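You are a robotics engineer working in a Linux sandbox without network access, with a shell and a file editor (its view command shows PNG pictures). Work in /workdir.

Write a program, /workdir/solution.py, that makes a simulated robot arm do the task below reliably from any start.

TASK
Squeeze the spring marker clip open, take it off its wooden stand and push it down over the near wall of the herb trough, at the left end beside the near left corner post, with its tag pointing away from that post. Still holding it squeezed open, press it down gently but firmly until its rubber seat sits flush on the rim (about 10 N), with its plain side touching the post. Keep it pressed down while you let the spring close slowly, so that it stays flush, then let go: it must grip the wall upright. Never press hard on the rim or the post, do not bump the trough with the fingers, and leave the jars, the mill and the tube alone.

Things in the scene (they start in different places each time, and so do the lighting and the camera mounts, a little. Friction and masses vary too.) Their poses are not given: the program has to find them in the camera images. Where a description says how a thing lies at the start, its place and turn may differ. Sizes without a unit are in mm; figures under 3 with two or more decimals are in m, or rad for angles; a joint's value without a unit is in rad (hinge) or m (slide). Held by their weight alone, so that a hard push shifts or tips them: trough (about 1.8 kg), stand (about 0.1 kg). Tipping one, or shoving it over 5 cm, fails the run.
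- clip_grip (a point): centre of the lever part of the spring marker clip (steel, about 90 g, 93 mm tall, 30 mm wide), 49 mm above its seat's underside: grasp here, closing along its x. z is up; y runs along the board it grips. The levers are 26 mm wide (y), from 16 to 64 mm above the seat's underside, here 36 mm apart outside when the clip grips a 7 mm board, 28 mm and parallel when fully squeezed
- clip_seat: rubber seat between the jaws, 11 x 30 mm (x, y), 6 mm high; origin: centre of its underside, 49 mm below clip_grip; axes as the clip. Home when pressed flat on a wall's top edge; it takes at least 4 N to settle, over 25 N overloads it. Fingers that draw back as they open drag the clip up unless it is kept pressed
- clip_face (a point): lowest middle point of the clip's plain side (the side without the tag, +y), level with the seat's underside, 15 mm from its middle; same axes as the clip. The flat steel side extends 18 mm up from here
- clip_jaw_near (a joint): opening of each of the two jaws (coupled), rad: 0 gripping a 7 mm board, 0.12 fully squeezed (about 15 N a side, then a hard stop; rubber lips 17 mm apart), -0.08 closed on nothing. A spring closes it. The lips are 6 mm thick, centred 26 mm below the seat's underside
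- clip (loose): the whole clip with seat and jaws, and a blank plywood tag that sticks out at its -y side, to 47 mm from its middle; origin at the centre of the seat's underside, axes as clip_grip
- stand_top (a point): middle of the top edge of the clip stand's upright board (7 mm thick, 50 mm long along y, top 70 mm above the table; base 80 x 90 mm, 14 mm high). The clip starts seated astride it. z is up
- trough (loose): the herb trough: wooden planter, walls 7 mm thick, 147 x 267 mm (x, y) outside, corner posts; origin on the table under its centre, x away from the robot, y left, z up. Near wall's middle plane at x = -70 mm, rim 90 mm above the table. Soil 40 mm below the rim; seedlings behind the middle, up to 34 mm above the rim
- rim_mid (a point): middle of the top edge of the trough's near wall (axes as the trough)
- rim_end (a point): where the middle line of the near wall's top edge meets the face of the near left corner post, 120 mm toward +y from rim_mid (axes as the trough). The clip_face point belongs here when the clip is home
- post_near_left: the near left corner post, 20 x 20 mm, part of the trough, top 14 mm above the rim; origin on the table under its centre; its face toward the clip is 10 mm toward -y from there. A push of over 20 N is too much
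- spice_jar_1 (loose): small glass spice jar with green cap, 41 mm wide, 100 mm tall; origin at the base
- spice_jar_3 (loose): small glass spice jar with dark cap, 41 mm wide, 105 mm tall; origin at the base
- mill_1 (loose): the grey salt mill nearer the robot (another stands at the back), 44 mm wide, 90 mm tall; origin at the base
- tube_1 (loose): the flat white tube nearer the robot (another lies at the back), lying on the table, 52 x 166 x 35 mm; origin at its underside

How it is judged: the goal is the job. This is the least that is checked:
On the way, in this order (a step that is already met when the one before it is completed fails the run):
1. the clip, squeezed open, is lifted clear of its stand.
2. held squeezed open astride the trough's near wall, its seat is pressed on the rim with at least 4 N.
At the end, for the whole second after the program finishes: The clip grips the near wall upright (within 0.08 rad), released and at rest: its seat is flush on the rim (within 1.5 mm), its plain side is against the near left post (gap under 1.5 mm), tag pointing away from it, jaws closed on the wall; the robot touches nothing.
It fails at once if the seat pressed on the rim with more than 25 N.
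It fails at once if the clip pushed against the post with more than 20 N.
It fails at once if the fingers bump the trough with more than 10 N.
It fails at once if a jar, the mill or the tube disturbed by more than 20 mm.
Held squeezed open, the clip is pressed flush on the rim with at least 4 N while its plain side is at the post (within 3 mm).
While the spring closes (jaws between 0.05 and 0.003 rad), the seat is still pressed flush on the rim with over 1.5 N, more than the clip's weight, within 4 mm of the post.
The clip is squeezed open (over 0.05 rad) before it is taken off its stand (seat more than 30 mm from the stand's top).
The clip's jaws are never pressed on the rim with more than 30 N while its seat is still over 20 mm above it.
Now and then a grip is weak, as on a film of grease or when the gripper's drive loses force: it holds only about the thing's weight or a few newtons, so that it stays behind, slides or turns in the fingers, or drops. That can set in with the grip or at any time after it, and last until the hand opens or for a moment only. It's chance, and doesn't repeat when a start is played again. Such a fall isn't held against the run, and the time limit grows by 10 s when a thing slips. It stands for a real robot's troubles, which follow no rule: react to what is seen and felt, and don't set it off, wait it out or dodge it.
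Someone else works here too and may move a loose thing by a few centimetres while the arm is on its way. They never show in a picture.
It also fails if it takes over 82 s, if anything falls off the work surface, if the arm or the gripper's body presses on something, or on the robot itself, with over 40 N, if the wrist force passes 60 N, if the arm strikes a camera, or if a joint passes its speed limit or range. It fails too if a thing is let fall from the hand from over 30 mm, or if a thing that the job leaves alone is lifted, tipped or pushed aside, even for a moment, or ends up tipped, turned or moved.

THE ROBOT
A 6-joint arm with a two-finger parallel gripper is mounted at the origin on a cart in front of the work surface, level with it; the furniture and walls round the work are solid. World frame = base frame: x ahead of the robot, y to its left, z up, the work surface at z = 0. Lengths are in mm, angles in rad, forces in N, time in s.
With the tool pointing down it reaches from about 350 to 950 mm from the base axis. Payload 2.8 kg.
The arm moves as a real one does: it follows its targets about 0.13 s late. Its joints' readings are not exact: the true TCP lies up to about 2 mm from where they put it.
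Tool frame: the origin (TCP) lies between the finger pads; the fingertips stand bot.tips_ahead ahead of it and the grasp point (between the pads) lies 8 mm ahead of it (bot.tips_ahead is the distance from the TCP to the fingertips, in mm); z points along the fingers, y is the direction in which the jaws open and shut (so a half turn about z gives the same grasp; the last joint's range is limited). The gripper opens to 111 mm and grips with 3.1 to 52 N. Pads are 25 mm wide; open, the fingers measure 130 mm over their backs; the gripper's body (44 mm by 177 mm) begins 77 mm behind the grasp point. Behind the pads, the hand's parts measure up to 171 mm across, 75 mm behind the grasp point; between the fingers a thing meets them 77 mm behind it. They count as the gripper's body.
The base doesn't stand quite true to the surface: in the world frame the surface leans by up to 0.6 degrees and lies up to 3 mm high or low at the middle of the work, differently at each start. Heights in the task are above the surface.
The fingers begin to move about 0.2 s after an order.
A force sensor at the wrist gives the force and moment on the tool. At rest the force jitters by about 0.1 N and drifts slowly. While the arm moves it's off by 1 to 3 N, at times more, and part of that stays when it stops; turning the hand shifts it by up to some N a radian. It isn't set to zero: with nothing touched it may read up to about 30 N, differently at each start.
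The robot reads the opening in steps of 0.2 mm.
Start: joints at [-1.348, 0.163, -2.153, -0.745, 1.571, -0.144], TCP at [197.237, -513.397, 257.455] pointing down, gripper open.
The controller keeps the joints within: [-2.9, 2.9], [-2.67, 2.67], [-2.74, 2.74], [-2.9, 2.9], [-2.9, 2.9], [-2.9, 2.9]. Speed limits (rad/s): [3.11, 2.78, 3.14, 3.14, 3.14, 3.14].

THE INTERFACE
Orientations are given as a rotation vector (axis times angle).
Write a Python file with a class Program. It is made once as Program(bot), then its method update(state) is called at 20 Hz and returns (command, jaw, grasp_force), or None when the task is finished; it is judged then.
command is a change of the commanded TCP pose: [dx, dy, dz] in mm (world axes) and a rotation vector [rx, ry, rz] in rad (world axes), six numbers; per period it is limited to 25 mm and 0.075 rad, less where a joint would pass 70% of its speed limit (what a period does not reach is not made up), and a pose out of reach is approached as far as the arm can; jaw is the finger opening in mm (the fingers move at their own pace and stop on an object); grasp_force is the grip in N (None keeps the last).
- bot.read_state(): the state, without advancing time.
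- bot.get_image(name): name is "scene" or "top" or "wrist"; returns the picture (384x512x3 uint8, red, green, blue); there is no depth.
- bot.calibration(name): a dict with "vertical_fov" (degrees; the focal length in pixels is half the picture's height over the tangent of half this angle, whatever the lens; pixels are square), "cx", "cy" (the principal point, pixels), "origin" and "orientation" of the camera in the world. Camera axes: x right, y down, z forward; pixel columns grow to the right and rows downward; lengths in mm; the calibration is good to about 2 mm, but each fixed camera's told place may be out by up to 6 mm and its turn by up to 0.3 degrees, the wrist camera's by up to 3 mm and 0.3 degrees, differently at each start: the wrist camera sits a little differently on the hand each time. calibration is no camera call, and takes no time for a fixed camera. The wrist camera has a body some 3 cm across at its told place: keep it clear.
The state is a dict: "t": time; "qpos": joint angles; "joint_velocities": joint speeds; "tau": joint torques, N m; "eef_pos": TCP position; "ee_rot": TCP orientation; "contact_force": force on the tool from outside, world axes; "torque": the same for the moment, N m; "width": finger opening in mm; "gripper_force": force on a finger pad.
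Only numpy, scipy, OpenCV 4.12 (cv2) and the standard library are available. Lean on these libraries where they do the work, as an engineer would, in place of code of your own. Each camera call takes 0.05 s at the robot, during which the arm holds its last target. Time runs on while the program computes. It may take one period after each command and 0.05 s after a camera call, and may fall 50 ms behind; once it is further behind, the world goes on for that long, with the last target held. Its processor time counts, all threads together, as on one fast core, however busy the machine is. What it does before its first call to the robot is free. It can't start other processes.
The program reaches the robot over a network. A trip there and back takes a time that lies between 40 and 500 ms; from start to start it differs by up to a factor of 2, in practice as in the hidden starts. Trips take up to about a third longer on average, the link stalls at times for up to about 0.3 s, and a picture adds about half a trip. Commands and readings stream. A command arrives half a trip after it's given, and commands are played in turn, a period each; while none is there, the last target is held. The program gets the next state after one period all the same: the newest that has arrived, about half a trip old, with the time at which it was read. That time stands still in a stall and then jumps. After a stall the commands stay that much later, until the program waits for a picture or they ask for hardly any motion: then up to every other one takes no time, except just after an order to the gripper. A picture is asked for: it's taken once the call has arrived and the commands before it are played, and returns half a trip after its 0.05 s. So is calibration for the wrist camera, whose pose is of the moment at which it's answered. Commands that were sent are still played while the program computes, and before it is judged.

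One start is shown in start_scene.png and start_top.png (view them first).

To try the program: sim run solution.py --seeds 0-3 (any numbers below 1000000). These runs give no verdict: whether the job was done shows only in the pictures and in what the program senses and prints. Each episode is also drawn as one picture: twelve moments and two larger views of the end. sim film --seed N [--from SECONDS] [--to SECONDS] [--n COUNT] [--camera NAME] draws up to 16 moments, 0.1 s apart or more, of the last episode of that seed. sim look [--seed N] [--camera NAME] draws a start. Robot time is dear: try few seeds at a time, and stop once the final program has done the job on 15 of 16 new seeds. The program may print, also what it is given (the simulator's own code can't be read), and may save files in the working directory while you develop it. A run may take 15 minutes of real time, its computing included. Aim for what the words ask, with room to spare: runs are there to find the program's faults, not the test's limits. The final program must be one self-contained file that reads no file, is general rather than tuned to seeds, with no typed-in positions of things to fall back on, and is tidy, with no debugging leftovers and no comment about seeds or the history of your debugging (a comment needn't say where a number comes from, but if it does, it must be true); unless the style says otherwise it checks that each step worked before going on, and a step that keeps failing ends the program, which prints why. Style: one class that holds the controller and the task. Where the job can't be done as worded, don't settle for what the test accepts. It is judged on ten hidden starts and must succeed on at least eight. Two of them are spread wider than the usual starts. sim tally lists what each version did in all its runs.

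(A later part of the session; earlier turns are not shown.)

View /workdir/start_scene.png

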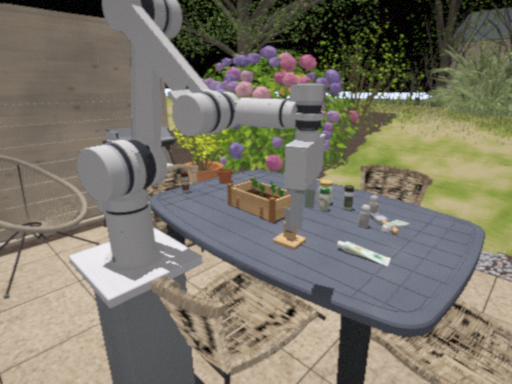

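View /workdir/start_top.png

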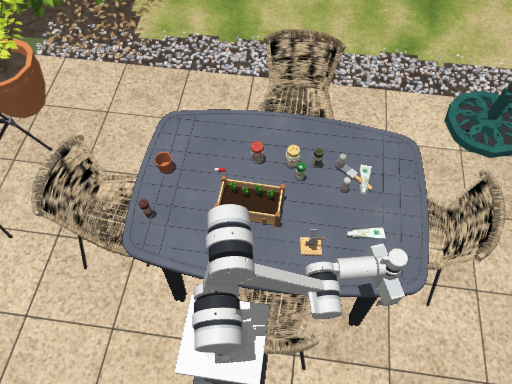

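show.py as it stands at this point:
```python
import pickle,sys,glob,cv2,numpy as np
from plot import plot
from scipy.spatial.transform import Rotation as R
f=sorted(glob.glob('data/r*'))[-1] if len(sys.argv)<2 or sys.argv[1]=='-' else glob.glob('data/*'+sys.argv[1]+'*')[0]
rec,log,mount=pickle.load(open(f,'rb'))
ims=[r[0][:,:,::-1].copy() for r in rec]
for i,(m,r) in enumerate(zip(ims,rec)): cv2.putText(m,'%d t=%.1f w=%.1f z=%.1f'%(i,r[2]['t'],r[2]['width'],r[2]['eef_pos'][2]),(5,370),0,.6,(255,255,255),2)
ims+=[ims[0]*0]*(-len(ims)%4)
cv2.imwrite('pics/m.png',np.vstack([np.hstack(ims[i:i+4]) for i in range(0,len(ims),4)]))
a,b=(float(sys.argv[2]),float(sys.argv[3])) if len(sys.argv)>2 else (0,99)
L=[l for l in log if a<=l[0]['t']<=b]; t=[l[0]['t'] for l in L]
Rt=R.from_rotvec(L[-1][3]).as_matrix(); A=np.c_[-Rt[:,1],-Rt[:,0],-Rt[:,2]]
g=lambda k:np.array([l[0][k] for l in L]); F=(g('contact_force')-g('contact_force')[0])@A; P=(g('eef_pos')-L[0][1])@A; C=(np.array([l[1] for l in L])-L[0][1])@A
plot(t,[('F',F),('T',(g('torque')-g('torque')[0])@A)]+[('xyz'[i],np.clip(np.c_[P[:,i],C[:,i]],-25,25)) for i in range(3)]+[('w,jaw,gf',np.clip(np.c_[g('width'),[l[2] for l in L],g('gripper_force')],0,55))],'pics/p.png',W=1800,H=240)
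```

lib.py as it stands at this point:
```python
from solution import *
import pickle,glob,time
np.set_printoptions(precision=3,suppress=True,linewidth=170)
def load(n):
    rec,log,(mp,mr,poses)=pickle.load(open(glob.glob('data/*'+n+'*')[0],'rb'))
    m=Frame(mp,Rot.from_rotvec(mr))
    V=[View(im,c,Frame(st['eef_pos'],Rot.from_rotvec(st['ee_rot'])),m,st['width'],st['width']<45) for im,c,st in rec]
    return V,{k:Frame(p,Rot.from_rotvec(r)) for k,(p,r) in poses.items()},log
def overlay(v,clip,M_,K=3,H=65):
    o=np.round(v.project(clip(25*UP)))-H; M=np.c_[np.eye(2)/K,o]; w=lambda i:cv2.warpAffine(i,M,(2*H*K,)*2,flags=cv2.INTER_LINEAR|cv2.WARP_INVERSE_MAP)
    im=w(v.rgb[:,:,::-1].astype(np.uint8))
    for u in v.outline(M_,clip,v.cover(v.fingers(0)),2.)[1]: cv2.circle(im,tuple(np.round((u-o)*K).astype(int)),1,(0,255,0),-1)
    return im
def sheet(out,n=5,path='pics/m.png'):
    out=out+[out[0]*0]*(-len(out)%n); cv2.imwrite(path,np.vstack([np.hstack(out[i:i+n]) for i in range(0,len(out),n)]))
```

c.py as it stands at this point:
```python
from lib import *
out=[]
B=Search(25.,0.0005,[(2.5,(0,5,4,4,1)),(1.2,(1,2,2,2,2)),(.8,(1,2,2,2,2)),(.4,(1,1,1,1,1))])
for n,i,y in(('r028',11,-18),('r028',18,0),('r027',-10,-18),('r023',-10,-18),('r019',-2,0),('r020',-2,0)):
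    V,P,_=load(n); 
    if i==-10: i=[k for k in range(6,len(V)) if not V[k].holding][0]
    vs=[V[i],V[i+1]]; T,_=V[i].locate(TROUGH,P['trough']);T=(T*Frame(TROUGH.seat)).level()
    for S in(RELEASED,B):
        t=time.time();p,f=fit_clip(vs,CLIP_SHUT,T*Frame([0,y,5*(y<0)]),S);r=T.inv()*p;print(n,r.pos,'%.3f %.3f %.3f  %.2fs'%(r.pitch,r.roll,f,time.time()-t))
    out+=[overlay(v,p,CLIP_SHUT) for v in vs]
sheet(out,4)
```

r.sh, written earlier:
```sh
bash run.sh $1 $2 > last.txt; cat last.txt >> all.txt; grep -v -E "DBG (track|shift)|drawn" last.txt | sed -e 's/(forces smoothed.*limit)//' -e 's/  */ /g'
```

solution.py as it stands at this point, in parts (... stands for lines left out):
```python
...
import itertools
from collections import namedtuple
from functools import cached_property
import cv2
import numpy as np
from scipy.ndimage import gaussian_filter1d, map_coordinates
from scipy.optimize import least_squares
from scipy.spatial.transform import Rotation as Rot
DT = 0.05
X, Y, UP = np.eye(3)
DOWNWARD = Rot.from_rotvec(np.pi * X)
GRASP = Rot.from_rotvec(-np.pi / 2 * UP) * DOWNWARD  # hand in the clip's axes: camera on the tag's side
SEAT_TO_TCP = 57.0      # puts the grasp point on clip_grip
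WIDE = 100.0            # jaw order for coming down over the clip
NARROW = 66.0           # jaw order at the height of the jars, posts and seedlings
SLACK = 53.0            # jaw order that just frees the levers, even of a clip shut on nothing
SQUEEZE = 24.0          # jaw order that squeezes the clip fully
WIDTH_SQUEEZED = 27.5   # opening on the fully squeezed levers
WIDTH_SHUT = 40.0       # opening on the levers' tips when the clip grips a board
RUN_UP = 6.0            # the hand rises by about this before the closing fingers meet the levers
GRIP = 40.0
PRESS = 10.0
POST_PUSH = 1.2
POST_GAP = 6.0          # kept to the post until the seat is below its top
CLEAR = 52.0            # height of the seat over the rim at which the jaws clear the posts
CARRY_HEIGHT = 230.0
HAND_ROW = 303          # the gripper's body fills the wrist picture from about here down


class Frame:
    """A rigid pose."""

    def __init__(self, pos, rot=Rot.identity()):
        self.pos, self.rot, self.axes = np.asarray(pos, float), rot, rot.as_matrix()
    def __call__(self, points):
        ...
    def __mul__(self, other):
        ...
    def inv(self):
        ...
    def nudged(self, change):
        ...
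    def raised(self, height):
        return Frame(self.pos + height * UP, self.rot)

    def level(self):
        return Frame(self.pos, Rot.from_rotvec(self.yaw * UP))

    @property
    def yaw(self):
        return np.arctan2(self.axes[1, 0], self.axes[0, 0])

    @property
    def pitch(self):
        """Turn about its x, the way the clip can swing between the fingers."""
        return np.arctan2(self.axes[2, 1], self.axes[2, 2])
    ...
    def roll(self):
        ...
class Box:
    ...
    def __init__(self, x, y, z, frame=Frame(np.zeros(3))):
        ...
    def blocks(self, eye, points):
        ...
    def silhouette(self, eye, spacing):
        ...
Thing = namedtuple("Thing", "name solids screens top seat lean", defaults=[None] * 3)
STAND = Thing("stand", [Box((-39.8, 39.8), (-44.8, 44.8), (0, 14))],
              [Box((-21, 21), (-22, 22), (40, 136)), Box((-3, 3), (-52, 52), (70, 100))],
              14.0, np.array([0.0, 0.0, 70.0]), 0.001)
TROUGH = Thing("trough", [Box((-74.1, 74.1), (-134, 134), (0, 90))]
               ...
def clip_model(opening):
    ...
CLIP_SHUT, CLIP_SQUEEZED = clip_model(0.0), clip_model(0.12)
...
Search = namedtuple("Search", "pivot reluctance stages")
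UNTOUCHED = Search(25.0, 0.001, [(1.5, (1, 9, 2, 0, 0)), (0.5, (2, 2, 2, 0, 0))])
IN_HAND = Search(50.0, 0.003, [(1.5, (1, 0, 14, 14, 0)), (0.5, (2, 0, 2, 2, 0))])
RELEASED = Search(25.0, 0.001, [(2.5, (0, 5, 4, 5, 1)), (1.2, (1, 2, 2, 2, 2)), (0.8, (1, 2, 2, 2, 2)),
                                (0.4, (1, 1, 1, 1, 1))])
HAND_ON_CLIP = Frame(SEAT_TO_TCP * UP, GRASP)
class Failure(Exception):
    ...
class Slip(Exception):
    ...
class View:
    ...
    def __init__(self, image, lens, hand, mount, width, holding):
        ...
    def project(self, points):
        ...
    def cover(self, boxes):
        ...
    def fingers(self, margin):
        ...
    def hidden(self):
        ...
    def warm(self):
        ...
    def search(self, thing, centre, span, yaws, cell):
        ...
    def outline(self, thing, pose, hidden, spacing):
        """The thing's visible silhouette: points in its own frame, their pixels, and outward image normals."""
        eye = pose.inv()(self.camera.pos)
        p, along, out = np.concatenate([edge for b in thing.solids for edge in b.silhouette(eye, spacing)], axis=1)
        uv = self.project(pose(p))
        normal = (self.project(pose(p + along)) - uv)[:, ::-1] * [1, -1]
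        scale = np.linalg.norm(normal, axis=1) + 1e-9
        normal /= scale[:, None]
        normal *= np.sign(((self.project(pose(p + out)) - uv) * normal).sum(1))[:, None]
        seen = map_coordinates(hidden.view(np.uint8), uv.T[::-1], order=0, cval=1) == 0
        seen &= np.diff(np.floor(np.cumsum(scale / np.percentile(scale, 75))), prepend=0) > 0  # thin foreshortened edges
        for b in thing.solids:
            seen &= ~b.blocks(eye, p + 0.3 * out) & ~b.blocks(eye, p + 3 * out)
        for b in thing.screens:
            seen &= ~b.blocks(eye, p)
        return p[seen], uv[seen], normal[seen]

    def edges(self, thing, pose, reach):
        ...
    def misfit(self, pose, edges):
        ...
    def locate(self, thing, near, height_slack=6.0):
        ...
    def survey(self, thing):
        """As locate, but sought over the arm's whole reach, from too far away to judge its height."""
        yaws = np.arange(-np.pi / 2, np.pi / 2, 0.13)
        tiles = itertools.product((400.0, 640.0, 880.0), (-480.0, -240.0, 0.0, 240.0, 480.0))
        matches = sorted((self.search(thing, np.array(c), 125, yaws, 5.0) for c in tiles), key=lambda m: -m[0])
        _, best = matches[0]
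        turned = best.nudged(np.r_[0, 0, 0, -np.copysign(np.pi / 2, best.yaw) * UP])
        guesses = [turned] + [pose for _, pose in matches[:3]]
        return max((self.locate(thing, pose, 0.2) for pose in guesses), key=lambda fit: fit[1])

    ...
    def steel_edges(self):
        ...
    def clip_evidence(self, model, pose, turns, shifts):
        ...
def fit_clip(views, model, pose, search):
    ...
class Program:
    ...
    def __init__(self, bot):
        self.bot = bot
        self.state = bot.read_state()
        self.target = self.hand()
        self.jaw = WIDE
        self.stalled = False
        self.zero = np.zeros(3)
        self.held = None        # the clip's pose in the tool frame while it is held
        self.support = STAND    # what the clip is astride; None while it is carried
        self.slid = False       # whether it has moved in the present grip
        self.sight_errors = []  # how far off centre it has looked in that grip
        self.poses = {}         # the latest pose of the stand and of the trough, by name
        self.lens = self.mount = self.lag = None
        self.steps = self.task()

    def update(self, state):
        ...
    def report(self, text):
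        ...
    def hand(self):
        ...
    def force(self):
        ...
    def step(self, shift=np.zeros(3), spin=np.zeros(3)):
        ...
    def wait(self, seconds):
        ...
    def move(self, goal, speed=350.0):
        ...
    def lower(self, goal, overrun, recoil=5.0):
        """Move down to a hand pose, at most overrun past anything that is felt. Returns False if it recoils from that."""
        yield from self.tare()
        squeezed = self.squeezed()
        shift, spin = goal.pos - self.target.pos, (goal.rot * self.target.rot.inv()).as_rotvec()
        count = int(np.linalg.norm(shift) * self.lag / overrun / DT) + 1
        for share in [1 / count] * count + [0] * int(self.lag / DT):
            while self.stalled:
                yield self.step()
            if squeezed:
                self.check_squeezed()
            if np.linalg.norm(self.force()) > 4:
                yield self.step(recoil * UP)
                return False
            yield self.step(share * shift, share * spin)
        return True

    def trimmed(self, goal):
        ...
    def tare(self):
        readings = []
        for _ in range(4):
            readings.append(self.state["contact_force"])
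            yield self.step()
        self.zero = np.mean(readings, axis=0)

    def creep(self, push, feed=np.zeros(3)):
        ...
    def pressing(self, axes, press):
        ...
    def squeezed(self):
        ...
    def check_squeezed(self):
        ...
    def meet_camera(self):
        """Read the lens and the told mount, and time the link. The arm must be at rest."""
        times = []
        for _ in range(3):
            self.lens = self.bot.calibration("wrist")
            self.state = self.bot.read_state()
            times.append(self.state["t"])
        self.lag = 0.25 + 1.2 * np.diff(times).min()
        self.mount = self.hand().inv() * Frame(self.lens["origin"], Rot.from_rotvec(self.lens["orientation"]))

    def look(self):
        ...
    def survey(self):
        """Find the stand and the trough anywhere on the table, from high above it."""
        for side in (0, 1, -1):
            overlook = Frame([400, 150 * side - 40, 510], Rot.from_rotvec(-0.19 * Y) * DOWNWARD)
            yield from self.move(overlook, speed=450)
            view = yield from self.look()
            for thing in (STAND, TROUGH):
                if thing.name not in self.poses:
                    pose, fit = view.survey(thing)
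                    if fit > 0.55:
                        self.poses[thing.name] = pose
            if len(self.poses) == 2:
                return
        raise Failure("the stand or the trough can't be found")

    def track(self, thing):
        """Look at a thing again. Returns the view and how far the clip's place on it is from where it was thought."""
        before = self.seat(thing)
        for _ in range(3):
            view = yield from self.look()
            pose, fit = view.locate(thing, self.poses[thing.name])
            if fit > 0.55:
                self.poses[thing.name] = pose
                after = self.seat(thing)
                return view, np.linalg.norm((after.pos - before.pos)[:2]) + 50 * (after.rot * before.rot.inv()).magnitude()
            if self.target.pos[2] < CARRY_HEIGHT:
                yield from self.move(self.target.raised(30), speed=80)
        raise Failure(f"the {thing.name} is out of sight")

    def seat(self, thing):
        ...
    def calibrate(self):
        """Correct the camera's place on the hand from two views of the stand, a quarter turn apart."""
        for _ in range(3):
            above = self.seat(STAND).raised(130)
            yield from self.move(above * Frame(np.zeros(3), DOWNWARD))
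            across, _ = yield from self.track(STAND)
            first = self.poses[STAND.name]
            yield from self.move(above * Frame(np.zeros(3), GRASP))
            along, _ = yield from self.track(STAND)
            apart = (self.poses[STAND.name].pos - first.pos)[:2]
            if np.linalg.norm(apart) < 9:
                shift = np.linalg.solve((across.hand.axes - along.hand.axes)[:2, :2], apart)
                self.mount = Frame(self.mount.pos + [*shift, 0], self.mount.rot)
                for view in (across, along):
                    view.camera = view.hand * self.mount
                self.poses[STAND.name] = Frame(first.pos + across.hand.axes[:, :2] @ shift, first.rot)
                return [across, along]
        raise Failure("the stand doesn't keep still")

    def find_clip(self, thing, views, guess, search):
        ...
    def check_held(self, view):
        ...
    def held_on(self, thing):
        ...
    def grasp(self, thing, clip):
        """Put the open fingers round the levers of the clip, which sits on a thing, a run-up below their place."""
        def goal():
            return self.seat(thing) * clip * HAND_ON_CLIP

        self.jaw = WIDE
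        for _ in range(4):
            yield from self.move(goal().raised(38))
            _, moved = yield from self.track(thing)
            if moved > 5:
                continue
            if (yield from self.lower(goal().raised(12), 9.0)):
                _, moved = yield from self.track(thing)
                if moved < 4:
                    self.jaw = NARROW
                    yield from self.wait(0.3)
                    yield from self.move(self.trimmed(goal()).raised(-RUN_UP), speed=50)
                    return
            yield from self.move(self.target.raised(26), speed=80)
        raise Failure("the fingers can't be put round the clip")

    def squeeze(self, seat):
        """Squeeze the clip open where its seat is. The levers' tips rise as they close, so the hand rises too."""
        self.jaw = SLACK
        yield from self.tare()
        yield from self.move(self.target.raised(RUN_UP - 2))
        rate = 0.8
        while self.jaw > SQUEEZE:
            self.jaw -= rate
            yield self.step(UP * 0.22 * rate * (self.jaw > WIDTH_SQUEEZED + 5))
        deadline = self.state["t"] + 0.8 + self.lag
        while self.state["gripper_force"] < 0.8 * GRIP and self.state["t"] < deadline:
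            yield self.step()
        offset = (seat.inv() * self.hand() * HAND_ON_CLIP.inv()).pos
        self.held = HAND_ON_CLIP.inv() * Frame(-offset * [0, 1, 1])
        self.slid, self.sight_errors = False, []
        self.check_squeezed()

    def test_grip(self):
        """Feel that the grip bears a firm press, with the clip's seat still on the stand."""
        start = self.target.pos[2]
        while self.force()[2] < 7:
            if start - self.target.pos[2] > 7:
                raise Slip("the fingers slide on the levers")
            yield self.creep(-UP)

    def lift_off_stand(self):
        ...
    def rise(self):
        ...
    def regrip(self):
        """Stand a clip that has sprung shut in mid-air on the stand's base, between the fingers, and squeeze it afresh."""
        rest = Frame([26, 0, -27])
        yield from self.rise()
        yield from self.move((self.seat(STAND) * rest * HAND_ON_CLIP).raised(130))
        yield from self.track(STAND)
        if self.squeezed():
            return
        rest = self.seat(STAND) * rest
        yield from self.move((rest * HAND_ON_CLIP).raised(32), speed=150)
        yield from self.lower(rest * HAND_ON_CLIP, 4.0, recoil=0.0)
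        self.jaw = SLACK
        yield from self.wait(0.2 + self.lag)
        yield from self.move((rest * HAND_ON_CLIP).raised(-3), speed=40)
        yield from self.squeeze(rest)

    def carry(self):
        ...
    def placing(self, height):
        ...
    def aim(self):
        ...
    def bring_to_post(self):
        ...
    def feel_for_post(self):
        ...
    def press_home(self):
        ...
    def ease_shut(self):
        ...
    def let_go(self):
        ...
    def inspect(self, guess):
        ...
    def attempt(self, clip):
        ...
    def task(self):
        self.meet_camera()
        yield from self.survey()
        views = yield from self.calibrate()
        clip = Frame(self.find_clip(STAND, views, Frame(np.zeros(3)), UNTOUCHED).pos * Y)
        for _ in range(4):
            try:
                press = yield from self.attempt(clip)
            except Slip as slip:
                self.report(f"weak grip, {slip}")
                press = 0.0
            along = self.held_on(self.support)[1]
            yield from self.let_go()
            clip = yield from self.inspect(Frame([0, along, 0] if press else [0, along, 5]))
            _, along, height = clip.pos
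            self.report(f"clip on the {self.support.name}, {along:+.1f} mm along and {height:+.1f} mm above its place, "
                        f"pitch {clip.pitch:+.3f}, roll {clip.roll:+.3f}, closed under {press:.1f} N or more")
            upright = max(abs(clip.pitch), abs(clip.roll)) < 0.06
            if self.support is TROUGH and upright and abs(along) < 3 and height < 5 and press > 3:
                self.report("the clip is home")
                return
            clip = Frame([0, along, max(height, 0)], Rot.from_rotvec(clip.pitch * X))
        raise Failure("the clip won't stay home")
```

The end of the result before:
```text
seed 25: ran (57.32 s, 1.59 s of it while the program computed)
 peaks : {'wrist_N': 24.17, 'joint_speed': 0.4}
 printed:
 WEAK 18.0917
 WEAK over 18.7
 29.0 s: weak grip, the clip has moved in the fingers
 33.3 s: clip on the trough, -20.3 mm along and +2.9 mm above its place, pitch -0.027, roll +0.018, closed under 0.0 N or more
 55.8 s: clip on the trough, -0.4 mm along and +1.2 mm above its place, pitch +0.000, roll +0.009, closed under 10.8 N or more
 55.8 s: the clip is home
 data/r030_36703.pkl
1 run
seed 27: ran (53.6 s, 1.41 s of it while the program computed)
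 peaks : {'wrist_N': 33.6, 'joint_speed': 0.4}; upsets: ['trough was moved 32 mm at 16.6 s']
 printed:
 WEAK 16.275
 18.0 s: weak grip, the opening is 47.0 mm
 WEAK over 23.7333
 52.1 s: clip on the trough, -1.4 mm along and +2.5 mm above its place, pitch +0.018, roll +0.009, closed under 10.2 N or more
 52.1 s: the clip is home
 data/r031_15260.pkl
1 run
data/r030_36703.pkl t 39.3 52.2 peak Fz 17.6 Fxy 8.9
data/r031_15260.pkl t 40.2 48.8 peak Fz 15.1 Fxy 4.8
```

```bash
cd /workdir; python3 - <<'E'
s=open('solution.py').read()
def rep(a,b):
    global s
    assert a in s,a
    s=s.replace(a,b)
rep("WIDTH_SQUEEZED + 5))","WIDTH_SQUEEZED + 2))")
rep("yield self.creep(-UP)","yield self.creep(-0.8 * UP)")
rep("        seen &= np.diff(np.floor(np.cumsum(scale / np.percentile(scale, 75))), prepend=0) > 0  # thin foreshortened edges",
"        # Thin out the points that crowd together on foreshortened edges.\n        seen &= np.diff(np.floor(np.cumsum(scale / np.percentile(scale, 75))), prepend=0) > 0")
rep("Move down to a hand pose, at most overrun past anything that is felt. Returns False if it recoils from that.","Move down to a hand pose, about overrun per lag. Recoils from anything it feels, and then returns False.")
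rep("""                after = self.seat(thing)
                return view, np.linalg.norm((after.pos - before.pos)[:2]) + 50 * (after.rot * before.rot.inv()).magnitude()""",
"""                change = before.inv() * self.seat(thing)
                return view, np.linalg.norm(change.pos[:2]) + 50 * abs(change.yaw)""")
rep("Stand a clip that has sprung shut in mid-air on the stand's base, between the fingers, and squeeze it afresh.","Rest a clip that has sprung shut in mid-air on the stand's base, and squeeze it afresh.")
rep("""                return
            clip = Frame([0, along, max""","""                return
            if press and self.state["t"] > LAST_RETRY:
                raise Failure("the clip doesn't look right, and there is no time for another try")
            clip = Frame([0, along, max""")
rep("CARRY_HEIGHT = 230.0\n","CARRY_HEIGHT = 230.0\nLAST_RETRY = 57.0       # s; a try that starts later wouldn't end within the time limit\n")
rep("        self.lens = self.mount = self.lag = None\n","        self.lens = self.mount = None\n        self.lag = None         # s from a command until its effect is felt\n")
open('solution.py','w').write(s)
E
sim run solution.py --seeds 100-115 | tee final.txt | sed -e 's/(forces smoothed.*limit)//' | grep -v printed
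```

```text
seed 100: ran (44.2 s, 1.48 s of it while the program computed)
  peaks : {'wrist_N': 13.99, 'joint_speed': 0.4}
    42.7 s: clip on the trough, +0.1 mm along and +2.1 mm above its place, pitch +0.009, roll +0.018, closed under 11.4 N or more
    42.7 s: the clip is home
seed 101: ran (45.85 s, 1.17 s of it while the program computed)
  peaks : {'wrist_N': 15.39, 'joint_speed': 0.4}
    44.4 s: clip on the trough, +0.7 mm along and -0.0 mm above its place, pitch +0.018, roll +0.009, closed under 7.5 N or more
    44.4 s: the clip is home
seed 102: ran (44.06 s, 1.28 s of it while the program computed)
  peaks : {'wrist_N': 16.85, 'joint_speed': 0.4}; upsets: ['trough was moved 26 mm at 20.0 s']
    42.6 s: clip on the trough, -1.2 mm along and +1.7 mm above its place, pitch +0.018, roll +0.018, closed under 8.6 N or more
    42.6 s: the clip is home
seed 103: ran (44.53 s, 1.44 s of it while the program computed)
  peaks : {'wrist_N': 13.81, 'joint_speed': 0.4}; upsets: ['trough was moved 18 mm at 19.6 s']
    43.0 s: clip on the trough, -0.0 mm along and -0.9 mm above its place, pitch +0.000, roll +0.009, closed under 8.2 N or more
    43.0 s: the clip is home
seed 104: ran (42.57 s, 1.33 s of it while the program computed)
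  peaks : {'wrist_N': 14.97, 'joint_speed': 0.4}
    41.1 s: clip on the trough, -0.8 mm along and +2.1 mm above its place, pitch +0.009, roll +0.018, closed under 8.6 N or more
    41.1 s: the clip is home
seed 105: ran (50.38 s, 1.23 s of it while the program computed)
  peaks : {'wrist_N': 17.45, 'joint_speed': 0.4}; upsets: ['trough was moved 29 mm at 22.6 s']
    48.9 s: clip on the trough, -0.5 mm along and +0.9 mm above its place, pitch +0.009, roll +0.009, closed under 10.0 N or more
    48.9 s: the clip is home
seed 106: ran (40.28 s, 1.03 s of it while the program computed)
  peaks : {'wrist_N': 17.41, 'joint_speed': 0.4}
    38.8 s: clip on the trough, -0.4 mm along and +0.8 mm above its place, pitch +0.009, roll +0.009, closed under 11.3 N or more
    38.8 s: the clip is home
seed 107: ran (43.39 s, 1.18 s of it while the program computed)
  peaks : {'wrist_N': 15.79, 'joint_speed': 0.4}
    41.9 s: clip on the trough, +0.1 mm along and +0.8 mm above its place, pitch +0.009, roll +0.018, closed under 9.0 N or more
    41.9 s: the clip is home
seed 108: ran (42.8 s, 1.52 s of it while the program computed)
  peaks : {'wrist_N': 14.71, 'joint_speed': 0.4}; upsets: ['trough was moved 27 mm at 19.2 s']
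    41.3 s: clip on the trough, -1.1 mm along and +0.4 mm above its place, pitch -0.000, roll +0.018, closed under 8.9 N or more
    41.3 s: the clip is home
seed 109: ran (47.13 s, 1.64 s of it while the program computed)
  peaks : {'wrist_N': 14.91, 'joint_speed': 0.4}
    45.5 s: clip on the trough, +0.1 mm along and +0.4 mm above its place, pitch +0.000, roll -0.000, closed under 8.4 N or more
    45.5 s: the clip is home
seed 110: ran (42.42 s, 1.41 s of it while the program computed)
  peaks : {'wrist_N': 15.73, 'joint_speed': 0.4}
    40.9 s: clip on the trough, -0.7 mm along and +0.8 mm above its place, pitch +0.009, roll +0.018, closed under 11.3 N or more
    40.9 s: the clip is home
seed 111: ran (42.88 s, 1.28 s of it while the program computed)
  peaks : {'wrist_N': 15.46, 'joint_speed': 0.4}
    41.3 s: clip on the trough, -0.8 mm along and +0.9 mm above its place, pitch +0.000, roll +0.009, closed under 11.0 N or more
    41.3 s: the clip is home
seed 112: ran (44.13 s, 1.03 s of it while the program computed)
  peaks : {'wrist_N': 15.8, 'joint_speed': 0.4}
    42.6 s: clip on the trough, -0.8 mm along and +0.8 mm above its place, pitch +0.009, roll +0.018, closed under 13.6 N or more
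    42.6 s: the clip is home
seed 113: ran (42.18 s, 1.08 s of it while the program computed)
  peaks : {'wrist_N': 19.98, 'joint_speed': 0.4}
    40.7 s: clip on the trough, -0.6 mm along and +2.1 mm above its place, pitch +0.009, roll +0.027, closed under 8.4 N or more
    40.7 s: the clip is home
seed 114: ran (46.02 s, 1.49 s of it while the program computed)
  peaks : {'wrist_N': 13.52, 'joint_speed': 0.4}
    44.5 s: clip on the trough, +0.7 mm along and -0.9 mm above its place, pitch +0.000, roll +0.009, closed under 10.8 N or more
    44.5 s: the clip is home
seed 115: ran (8.28 s, 0.52 s of it while the program computed)
  peaks : {'wrist_N': 1.27, 'joint_speed': 0.53}
    7.0 s: stopped, the stand is out of sight
seed 100 drawn, picture: /workdir/pics/film_50_100.png
seed 101 drawn, picture: /workdir/pics/film_50_101.png
seed 102 drawn, picture: /workdir/pics/film_50_102.png
seed 103 drawn, picture: /workdir/pics/film_50_103.png
seed 104 drawn, picture: /workdir/pics/film_50_104.png
seed 105 drawn, picture: /workdir/pics/film_50_105.png
seed 106 drawn, picture: /workdir/pics/film_50_106.png
seed 107 drawn, picture: /workdir/pics/film_50_107.png
seed 108 drawn, picture: /workdir/pics/film_50_108.png
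seed 109 drawn, picture: /workdir/pics/film_50_109.png
seed 110 drawn, picture: /workdir/pics/film_50_110.png
seed 111 drawn, picture: /workdir/pics/film_50_111.png
seed 112 drawn, picture: /workdir/pics/film_50_112.png
seed 113 drawn, picture: /workdir/pics/film_50_113.png
seed 114 drawn, picture: /workdir/pics/film_50_114.png
seed 115 drawn, picture: /workdir/pics/film_50_115.png
16 run
```

```bash
cd /workdir; bash r.sh 115; python3 show.py -; cat > c.py <<'E'
from lib import *
import sys
V,P,_=load(sorted(glob.glob('data/r*'))[-1][5:9]);v=V[0]
print({k:(p.pos,p.yaw) for k,p in P.items()})
yaws = np.arange(-np.pi / 2, np.pi / 2, 0.13)
tiles = itertools.product((400.0, 640.0, 880.0), (-480.0, -240.0, 0.0, 240.0, 480.0))
m = sorted((v.search(STAND, np.array(c), 125, yaws, 5.0) for c in tiles), key=lambda m: -m[0])
for s,p in m[:5]:
    q,f=v.locate(STAND,p,.2);print(round(s,2),p.pos,round(p.yaw,2),q.pos,round(q.yaw,2),f)
for v in V[1:4]: q,f=v.locate(STAND,P['stand']);print(q.pos,q.yaw,f)
E
python3 c.py
```

View /workdir/pics/m.png

```text
seed 115: ran (8.22 s, 0.44 s of it while the program computed)
 peaks : {'wrist_N': 1.27, 'joint_speed': 0.53}
 printed:
 6.9 s: stopped, the stand is out of sight
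 data/r032_50639.pkl
1 run
{'stand': (array([ 352.205, -334.001,    0.   ]), np.float64(1.477694826019038)), 'trough': (array([642.546,  48.088,  -0.021]), np.float64(0.2630582687329341))}
1.1 [ 355. -335.    0.] -0.14 [ 356.493 -338.975   -0.003] -0.09 0.9090909090909091
0.84 [640. -55.   0.] 0.25 [647.168 -61.603  -0.001] 0.43 0.2711864406779661
0.83 [585. 145.   0.] 0.25 [582.5 145.    0. ] 0.28 0.0
0.74 [775. 475.   0.] -0.79 [776.885 461.572  -0.   ] -0.38 0.417910447761194
0.7 [ 355. -355.    0.] -0.01 [ 356.493 -338.975   -0.003] -0.09 0.9090909090909091
[ 361.232 -331.267   29.562] 1.4768878931923397 0.0
[ 355.117 -337.104  -46.145] 1.4769052406536423 0.0
[ 355.003 -337.137  -46.175] 1.4759786684526854 0.0
```

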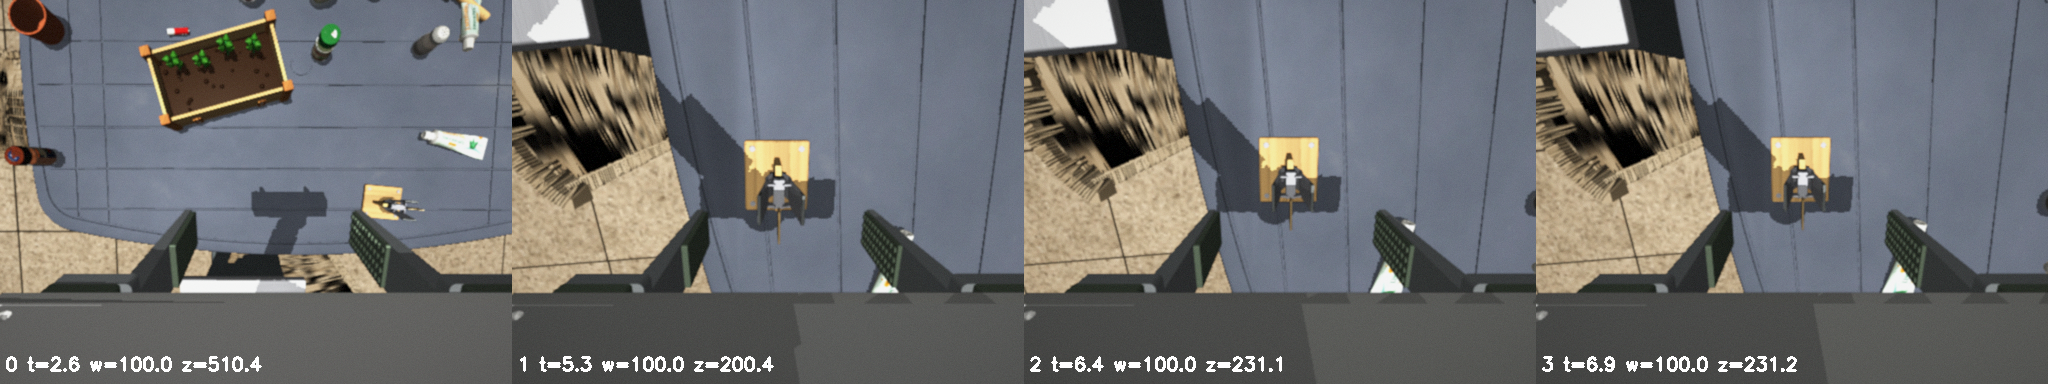

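```bash
cd /workdir; python3 - <<'E'
s=open('solution.py').read()
def rep(a,b):
    global s
    assert a in s,a
    s=s.replace(a,b)
rep("""        _, best = matches[0]
        turned = best.nudged(np.r_[0, 0, 0, -np.copysign(np.pi / 2, best.yaw) * UP])
        guesses = [turned] + [pose for _, pose in matches[:3]]
""","""        guesses = [pose for _, pose in matches[:3]] + [matches[0][1].quarter_turned()]
""")
rep("""    @property
    def yaw(self):""",'''    def quarter_turned(self):
        """Turned a quarter about z, the way that leaves its x pointing away from the robot."""
        return Frame(self.pos, Rot.from_rotvec((self.yaw - np.copysign(np.pi / 2, self.yaw)) * UP))

    @property
    def yaw(self):''')
rep("""            if fit > 0.55:
                self.poses[thing.name] = pose
                change""","""            if fit < GOOD_FIT and thing is STAND:  # from afar its nearly square base can be mistaken
                pose, fit = view.locate(thing, self.poses[thing.name].quarter_turned())
            if fit >= GOOD_FIT:
                self.poses[thing.name] = pose
                change""")
rep("if fit > 0.55:","if fit >= GOOD_FIT:")
rep("HAND_ROW = 303","GOOD_FIT = 0.55         # share of a wooden thing's outline that must be found\nHAND_ROW = 303")
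rep("""            across, _ = yield from self.track(STAND)
""","""            across, moved = yield from self.track(STAND)
            if moved > 40:
                continue
""")
rep("""        for _ in range(3):
            above =""","""        for _ in range(4):
            above =""")
rep("[400, 150 * side - 40, 510]","[370, 150 * side - 40, 550]")
open('solution.py','w').write(s)
E
cat > c.py <<'E'
from lib import *
V,P,_=load('r032')
q,f=V[1].locate(STAND,P['stand'].quarter_turned());print(q.pos,q.yaw,f)
# close views must reject the wrong quarter turn
r=[]
for n in range(4,32):
    V,P,_=load('r%03d'%n); v=[v for v in V if v.hand.pos[2]<300][0]
    r.append((v.locate(STAND,P['stand'])[1],v.locate(STAND,P['stand'].quarter_turned())[1]))
print(np.min(r,0),np.max(r,0))
E
python3 c.py; sim run solution.py --seeds 115 | sed -e 's/(forces smoothed.*limit)//'
```

```text
[ 352.849 -338.455   -2.246] -0.09589389381249161 1.0
[0.926 0.   ] [1.    0.672]
seed 115: ran (43.16 s, 0.93 s of it while the program computed)
  peaks : {'wrist_N': 18.23, 'joint_speed': 0.4}
  printed:
    41.7 s: clip on the trough, +0.5 mm along and +0.8 mm above its place, pitch +0.009, roll +0.009, closed under 8.3 N or more
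    41.7 s: the clip is home
seed 115 drawn, picture: /workdir/pics/film_52_115.png
1 run
```

```bash
cd /workdir; python3 - <<'E'
s=open('solution.py').read()
a="""            if fit < GOOD_FIT and thing is STAND:  # from afar its nearly square base can be mistaken
                pose, fit = view.locate(thing, self.poses[thing.name].quarter_turned())
"""
assert a in s
s=s.replace(a,"""            if thing is STAND and fit < 0.85:  # from afar its nearly square base can be mistaken
                pose, fit = max((pose, fit), view.locate(thing, pose.quarter_turned()), key=lambda found: found[1])
""")
open('solution.py','w').write(s)
E
sim run solution.py --seeds 200-215 | tee final2.txt | sed -e 's/(forces smoothed.*limit)//' | grep -v -E "printed|drawn"; sim tally | tail -8
```

```text
seed 200: ran (44.55 s, 1.52 s of it while the program computed)
  peaks : {'wrist_N': 14.72, 'joint_speed': 0.4}
    43.1 s: clip on the trough, -0.6 mm along and -0.8 mm above its place, pitch +0.009, roll +0.009, closed under 8.5 N or more
    43.1 s: the clip is home
seed 201: ran (42.82 s, 1.08 s of it while the program computed)
  peaks : {'wrist_N': 15.91, 'joint_speed': 0.4}
    41.3 s: clip on the trough, +0.2 mm along and +0.0 mm above its place, pitch +0.018, roll +0.018, closed under 10.9 N or more
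    41.3 s: the clip is home
seed 202: ran (41.28 s, 1.51 s of it while the program computed)
  peaks : {'wrist_N': 19.14, 'joint_speed': 0.4}
    39.8 s: clip on the trough, -0.3 mm along and +2.1 mm above its place, pitch +0.009, roll +0.009, closed under 9.7 N or more
    39.8 s: the clip is home
seed 203: ran (50.22 s, 1.14 s of it while the program computed)
  peaks : {'wrist_N': 16.14, 'joint_speed': 0.4}; upsets: ['trough was moved 23 mm at 24.2 s']
    48.7 s: clip on the trough, -0.0 mm along and +0.9 mm above its place, pitch +0.000, roll -0.009, closed under 11.4 N or more
    48.7 s: the clip is home
seed 204: ran (41.79 s, 1.04 s of it while the program computed)
  peaks : {'wrist_N': 18.08, 'joint_speed': 0.4}
    40.3 s: clip on the trough, -0.8 mm along and +1.6 mm above its place, pitch +0.009, roll +0.018, closed under 8.2 N or more
    40.3 s: the clip is home
seed 205: ran (41.38 s, 1.2 s of it while the program computed)
  peaks : {'wrist_N': 15.97, 'joint_speed': 0.4}; upsets: ['trough was moved 21 mm at 20.1 s']
    39.9 s: clip on the trough, -0.8 mm along and -1.3 mm above its place, pitch +0.009, roll +0.027, closed under 10.2 N or more
    39.9 s: the clip is home
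seed 206: ran (51.64 s, 1.3 s of it while the program computed)
  peaks : {'wrist_N': 16.63, 'joint_speed': 0.4}; upsets: ['trough was moved 22 mm at 25.6 s']
    50.2 s: clip on the trough, -0.7 mm along and +1.3 mm above its place, pitch +0.009, roll +0.009, closed under 10.8 N or more
    50.2 s: the clip is home
seed 207: ran (41.33 s, 1.13 s of it while the program computed)
  peaks : {'wrist_N': 14.93, 'joint_speed': 0.4}; upsets: ['trough was moved 16 mm at 18.1 s']
    39.9 s: clip on the trough, -0.7 mm along and +2.1 mm above its place, pitch -0.000, roll +0.009, closed under 9.9 N or more
    39.9 s: the clip is home
seed 208: ran (43.3 s, 1.2 s of it while the program computed)
  peaks : {'wrist_N': 15.35, 'joint_speed': 0.4}
    41.8 s: clip on the trough, -1.1 mm along and +1.6 mm above its place, pitch +0.000, roll +0.018, closed under 7.8 N or more
    41.8 s: the clip is home
seed 209: ran (45.08 s, 1.18 s of it while the program computed)
  peaks : {'wrist_N': 14.99, 'joint_speed': 0.4}
    43.6 s: clip on the trough, +0.0 mm along and +0.4 mm above its place, pitch +0.000, roll +0.009, closed under 8.7 N or more
    43.6 s: the clip is home
seed 210: ran (45.38 s, 1.3 s of it while the program computed)
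  peaks : {'wrist_N': 19.08, 'joint_speed': 0.4}; upsets: ['trough was moved 23 mm at 20.9 s']
    43.9 s: clip on the trough, +0.3 mm along and -0.1 mm above its place, pitch +0.000, roll +0.018, closed under 8.1 N or more
    43.9 s: the clip is home
seed 211: ran (50.33 s, 1.28 s of it while the program computed)
  peaks : {'wrist_N': 17.32, 'joint_speed': 0.4}; upsets: ['trough was moved 22 mm at 22.3 s']
    48.9 s: clip on the trough, -1.1 mm along and +2.4 mm above its place, pitch -0.000, roll +0.018, closed under 7.8 N or more
    48.9 s: the clip is home
seed 212: ran (44.04 s, 1.29 s of it while the program computed)
  peaks : {'wrist_N': 15.82, 'joint_speed': 0.4}
    42.5 s: clip on the trough, -0.4 mm along and +0.0 mm above its place, pitch +0.000, roll +0.009, closed under 10.2 N or more
    42.5 s: the clip is home
seed 213: ran (42.06 s, 1.14 s of it while the program computed)
  peaks : {'wrist_N': 16.18, 'joint_speed': 0.4}
    40.6 s: clip on the trough, +0.1 mm along and +0.8 mm above its place, pitch +0.009, roll +0.009, closed under 10.2 N or more
    40.6 s: the clip is home
seed 214: ran (42.82 s, 1.16 s of it while the program computed)
  peaks : {'wrist_N': 15.95, 'joint_speed': 0.4}; upsets: ['trough was moved 24 mm at 18.5 s']
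    41.3 s: clip on the trough, +1.0 mm along and -2.2 mm above its place, pitch +0.020, roll +0.029, closed under 8.0 N or more
    41.3 s: the clip is home
seed 215: ran (43.43 s, 1.18 s of it while the program computed)
  peaks : {'wrist_N': 17.91, 'joint_speed': 0.4}; upsets: ['trough was moved 25 mm at 19.4 s']
    41.9 s: clip on the trough, -0.1 mm along and +1.2 mm above its place, pitch -0.000, roll +0.009, closed under 7.9 N or more
    41.9 s: the clip is home
16 run
version 12, dev.py: 1 runs, on seeds 23; peak wrist force 22 N, highest fall 4 mm, largest shift of a thing to be left alone 0 mm
version 13, dev.py: 1 runs, on seeds 26; peak wrist force 17 N, highest fall 0 mm, largest shift of a thing to be left alone 0 mm
version 14, dev.py: 1 runs, on seeds 25; peak wrist force 24 N, highest fall 1 mm, largest shift of a thing to be left alone 0 mm
version 15, dev.py: 1 runs, on seeds 27; peak wrist force 34 N, highest fall 2 mm, largest shift of a thing to be left alone 0 mm
version 16, solution.py: 16 runs, on seeds 100-115; peak wrist force 20 N, highest fall 0 mm, largest shift of a thing to be left alone 0 mm
version 17, dev.py: 1 runs, on seeds 115; peak wrist force 1 N, highest fall 0 mm, largest shift of a thing to be left alone 0 mm
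version 18, solution.py: 1 runs, on seeds 115; peak wrist force 18 N, highest fall 0 mm, largest shift of a thing to be left alone 0 mm
version 19, solution.py as it stands: 16 runs, on seeds 200-215; peak wrist force 19 N, highest fall 0 mm, largest shift of a thing to be left alone 0 mm
```

```bash
cd /workdir; python3 -c "
import cv2,glob,numpy as np
ims=[]
for s in range(200,216):
    i=cv2.imread(glob.glob(f'pics/film_*_{s}.png')[0])[675:,:600]; ims.append(cv2.resize(i[140:300,390:560],None,fx=2.4,fy=2.4,interpolation=cv2.INTER_CUBIC))
cv2.imwrite('pics/m.png',np.vstack([np.hstack(ims[i:i+4]) for i in range(0,16,4)]))"; grep -n -i -E "dbg|seed|open\(" solution.py; sed -n 1,130p solution.py; sim tally | head -12
```

View /workdir/pics/m.png

```text
23:NARROW = 66.0           # jaw order at the height of the jars, posts and seedlings
"""Move the spring marker clip from its stand to the near left end of the herb trough.

The wrist camera finds the stand, the trough and the clip by fitting box models to its pictures; the last
millimetres (post, rim, closing of the spring) are done by feel. Lengths in mm, angles in rad, forces in N.
"""
import itertools
from collections import namedtuple
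from functools import cached_property

import cv2
import numpy as np
from scipy.ndimage import gaussian_filter1d, map_coordinates
from scipy.optimize import least_squares
from scipy.spatial.transform import Rotation as Rot

DT = 0.05
X, Y, UP = np.eye(3)
DOWNWARD = Rot.from_rotvec(np.pi * X)
GRASP = Rot.from_rotvec(-np.pi / 2 * UP) * DOWNWARD  # hand in the clip's axes: camera on the tag's side

SEAT_TO_TCP = 57.0      # puts the grasp point on clip_grip
WIDE = 100.0            # jaw order for coming down over the clip
NARROW = 66.0           # jaw order at the height of the jars, posts and seedlings
SLACK = 53.0            # jaw order that just frees the levers, even of a clip shut on nothing
SQUEEZE = 24.0          # jaw order that squeezes the clip fully
WIDTH_SQUEEZED = 27.5   # opening on the fully squeezed levers
WIDTH_SHUT = 40.0       # opening on the levers' tips when the clip grips a board
RUN_UP = 6.0            # the hand rises by about this before the closing fingers meet the levers
GRIP = 40.0
PRESS = 10.0
POST_PUSH = 1.2
POST_GAP = 6.0          # kept to the post until the seat is below its top
CLEAR = 52.0            # height of the seat over the rim at which the jaws clear the posts
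CARRY_HEIGHT = 230.0
LAST_RETRY = 57.0       # s; a try that starts later wouldn't end within the time limit
GOOD_FIT = 0.55         # share of a wooden thing's outline that must be found
HAND_ROW = 303          # the gripper's body fills the wrist picture from about here down


class Frame:
    """A rigid pose."""

    def __init__(self, pos, rot=Rot.identity()):
        self.pos, self.rot, self.axes = np.asarray(pos, float), rot, rot.as_matrix()

    def __call__(self, points):
        return points @ self.axes.T + self.pos

    def __mul__(self, other):
        return Frame(self(other.pos), self.rot * other.rot)

    def inv(self):
        return Frame(-self.pos @ self.axes, self.rot.inv())

    def nudged(self, change):
        """Shifted by change[:3] and turned by change[3:], both in its own axes."""
        return self * Frame(change[:3], Rot.from_rotvec(change[3:]))

    def raised(self, height):
        return Frame(self.pos + height * UP, self.rot)

    def level(self):
        return Frame(self.pos, Rot.from_rotvec(self.yaw * UP))

    def quarter_turned(self):
        """Turned a quarter about z, the way that leaves its x pointing away from the robot."""
        return Frame(self.pos, Rot.from_rotvec((self.yaw - np.copysign(np.pi / 2, self.yaw)) * UP))

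    @property
    def yaw(self):
        return np.arctan2(self.axes[1, 0], self.axes[0, 0])

    @property
    def pitch(self):
        """Turn about its x, the way the clip can swing between the fingers."""
        return np.arctan2(self.axes[2, 1], self.axes[2, 2])

    @property
    def roll(self):
        """Turn about its y, the way the clip can lean off a wall."""
        return -np.arcsin(self.axes[2, 0])


class Box:
    """A box given by its extents along the axes of a frame."""

    def __init__(self, x, y, z, frame=Frame(np.zeros(3))):
        self.bounds, self.frame, self.inverse = np.array([sorted(x), sorted(y), sorted(z)], float).T, frame, frame.inv()
        self.corners = frame(np.array(list(itertools.product(*self.bounds.T))))

    def blocks(self, eye, points):
        """Whether the lines of sight from the eye through the points meet the box."""
        eye = self.inverse(eye)
        rays = self.inverse(points) - eye
        t = (self.bounds[:, None, :] - eye) / np.where(abs(rays) < 1e-9, 1e-9, rays)
        return t.min(0).max(1) < t.max(0).min(1)

    def silhouette(self, eye, spacing):
        """For each edge that outlines the box from the eye: points on it, the direction along it and out of it."""
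        eye, b = self.inverse(eye), self.bounds
        for a, si, sj in itertools.product(range(3), (0, 1), (0, 1)):
            i, j, along = (a + 1) % 3, (a + 2) % 3, np.eye(3)[a]
            if ((eye[i] > b[si, i]) == si) == ((eye[j] > b[sj, j]) == sj):
                continue
            count = max(int((b[1, a] - b[0, a]) / spacing), 1)
            p = np.zeros((count, 3))
            p[:, a] = b[:, a].mean() + (np.arange(count) - (count - 1) / 2) * spacing
            p[:, i], p[:, j] = b[si, i], b[sj, j]
            out = np.cross(along, p[0] - eye)
            out *= np.sign(out @ (p[0] - b.mean(0))) / np.linalg.norm(out)
            yield np.stack(np.broadcast_arrays(self.frame(p), self.frame.axes @ along, self.frame.axes @ out))


# A thing in its own frame: its solids and what may stand in front of them. The wooden ones also have the height
# of their outline, the clip's place on them and the lean that a single picture may give them. Their sizes are as they
# appear: the bright rim a little wider than it is, the posts and the stand's base a little narrower.
Thing = namedtuple("Thing", "name solids screens top seat lean", defaults=[None] * 3)
STAND = Thing("stand", [Box((-39.8, 39.8), (-44.8, 44.8), (0, 14))],
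              [Box((-21, 21), (-22, 22), (40, 136)), Box((-3, 3), (-52, 52), (70, 100))],
              14.0, np.array([0.0, 0.0, 70.0]), 0.001)
TROUGH = Thing("trough", [Box((-74.1, 74.1), (-134, 134), (0, 90))]
               + [Box((x - 9.4, x + 9.4), (y - 9.4, y + 9.4), (0, 104))
                  for x in (-70, 70) for y in (-130, 130)],
               [Box((-82, -73), (-12, 12), (10, 80)), Box((-91, -49), (55, 122), (60, 156))],
               90.0, np.array([-70.0, 105.0, 90.0]), 0.004)


def clip_model(opening):
    """The clip's steel parts at a given jaw angle, screened by its tag."""
    solids = [Box((-5.5, 5.5), (-15, 15), (0, 17.3))]
versions 1-7: 26 runs
version 8, dev.py: 1 runs, on seeds 22; peak wrist force 18 N, highest fall 0 mm, largest shift of a thing to be left alone 0 mm
version 9, dev.py: 1 runs, on seeds 23; peak wrist force 20 N, highest fall 7 mm, largest shift of a thing to be left alone 0 mm
version 10, dev.py: 1 runs, on seeds 24; peak wrist force 15 N, highest fall 0 mm, largest shift of a thing to be left alone 0 mm
version 11, dev.py: 1 runs, on seeds 25; peak wrist force 24 N, highest fall 2 mm, largest shift of a thing to be left alone 0 mm
version 12, dev.py: 1 runs, on seeds 23; peak wrist force 22 N, highest fall 4 mm, largest shift of a thing to be left alone 0 mm
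version 13, dev.py: 1 runs, on seeds 26; peak wrist force 17 N, highest fall 0 mm, largest shift of a thing to be left alone 0 mm
version 14, dev.py: 1 runs, on seeds 25; peak wrist force 24 N, highest fall 1 mm, largest shift of a thing to be left alone 0 mm
version 15, dev.py: 1 runs, on seeds 27; peak wrist force 34 N, highest fall 2 mm, largest shift of a thing to be left alone 0 mm
version 16, solution.py: 16 runs, on seeds 100-115; peak wrist force 20 N, highest fall 0 mm, largest shift of a thing to be left alone 0 mm
version 17, dev.py: 1 runs, on seeds 115; peak wrist force 1 N, highest fall 0 mm, largest shift of a thing to be left alone 0 mm
version 18, solution.py: 1 runs, on seeds 115; peak wrist force 18 N, highest fall 0 mm, largest shift of a thing to be left alone 0 mm
```

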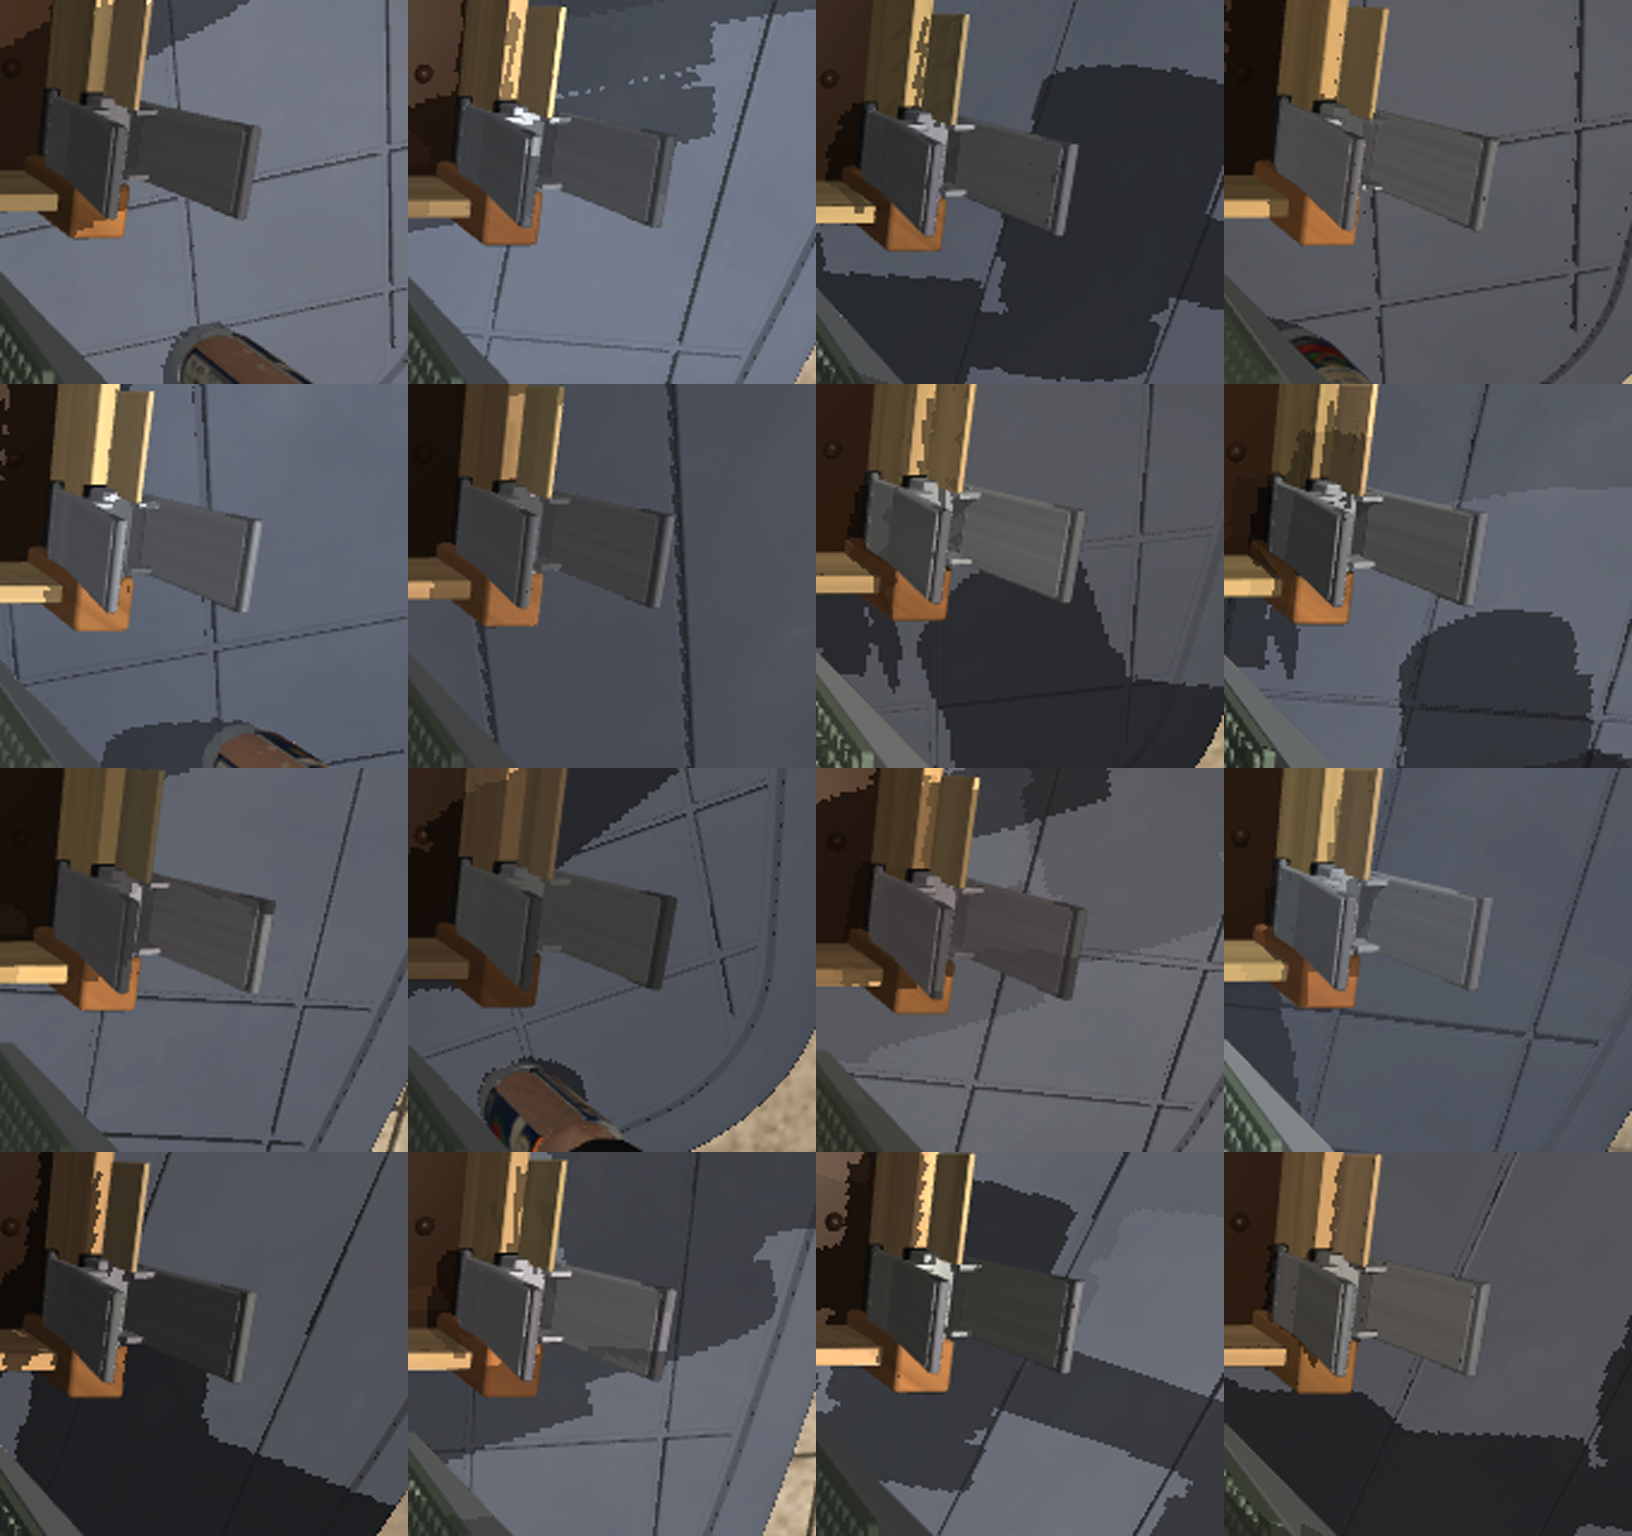

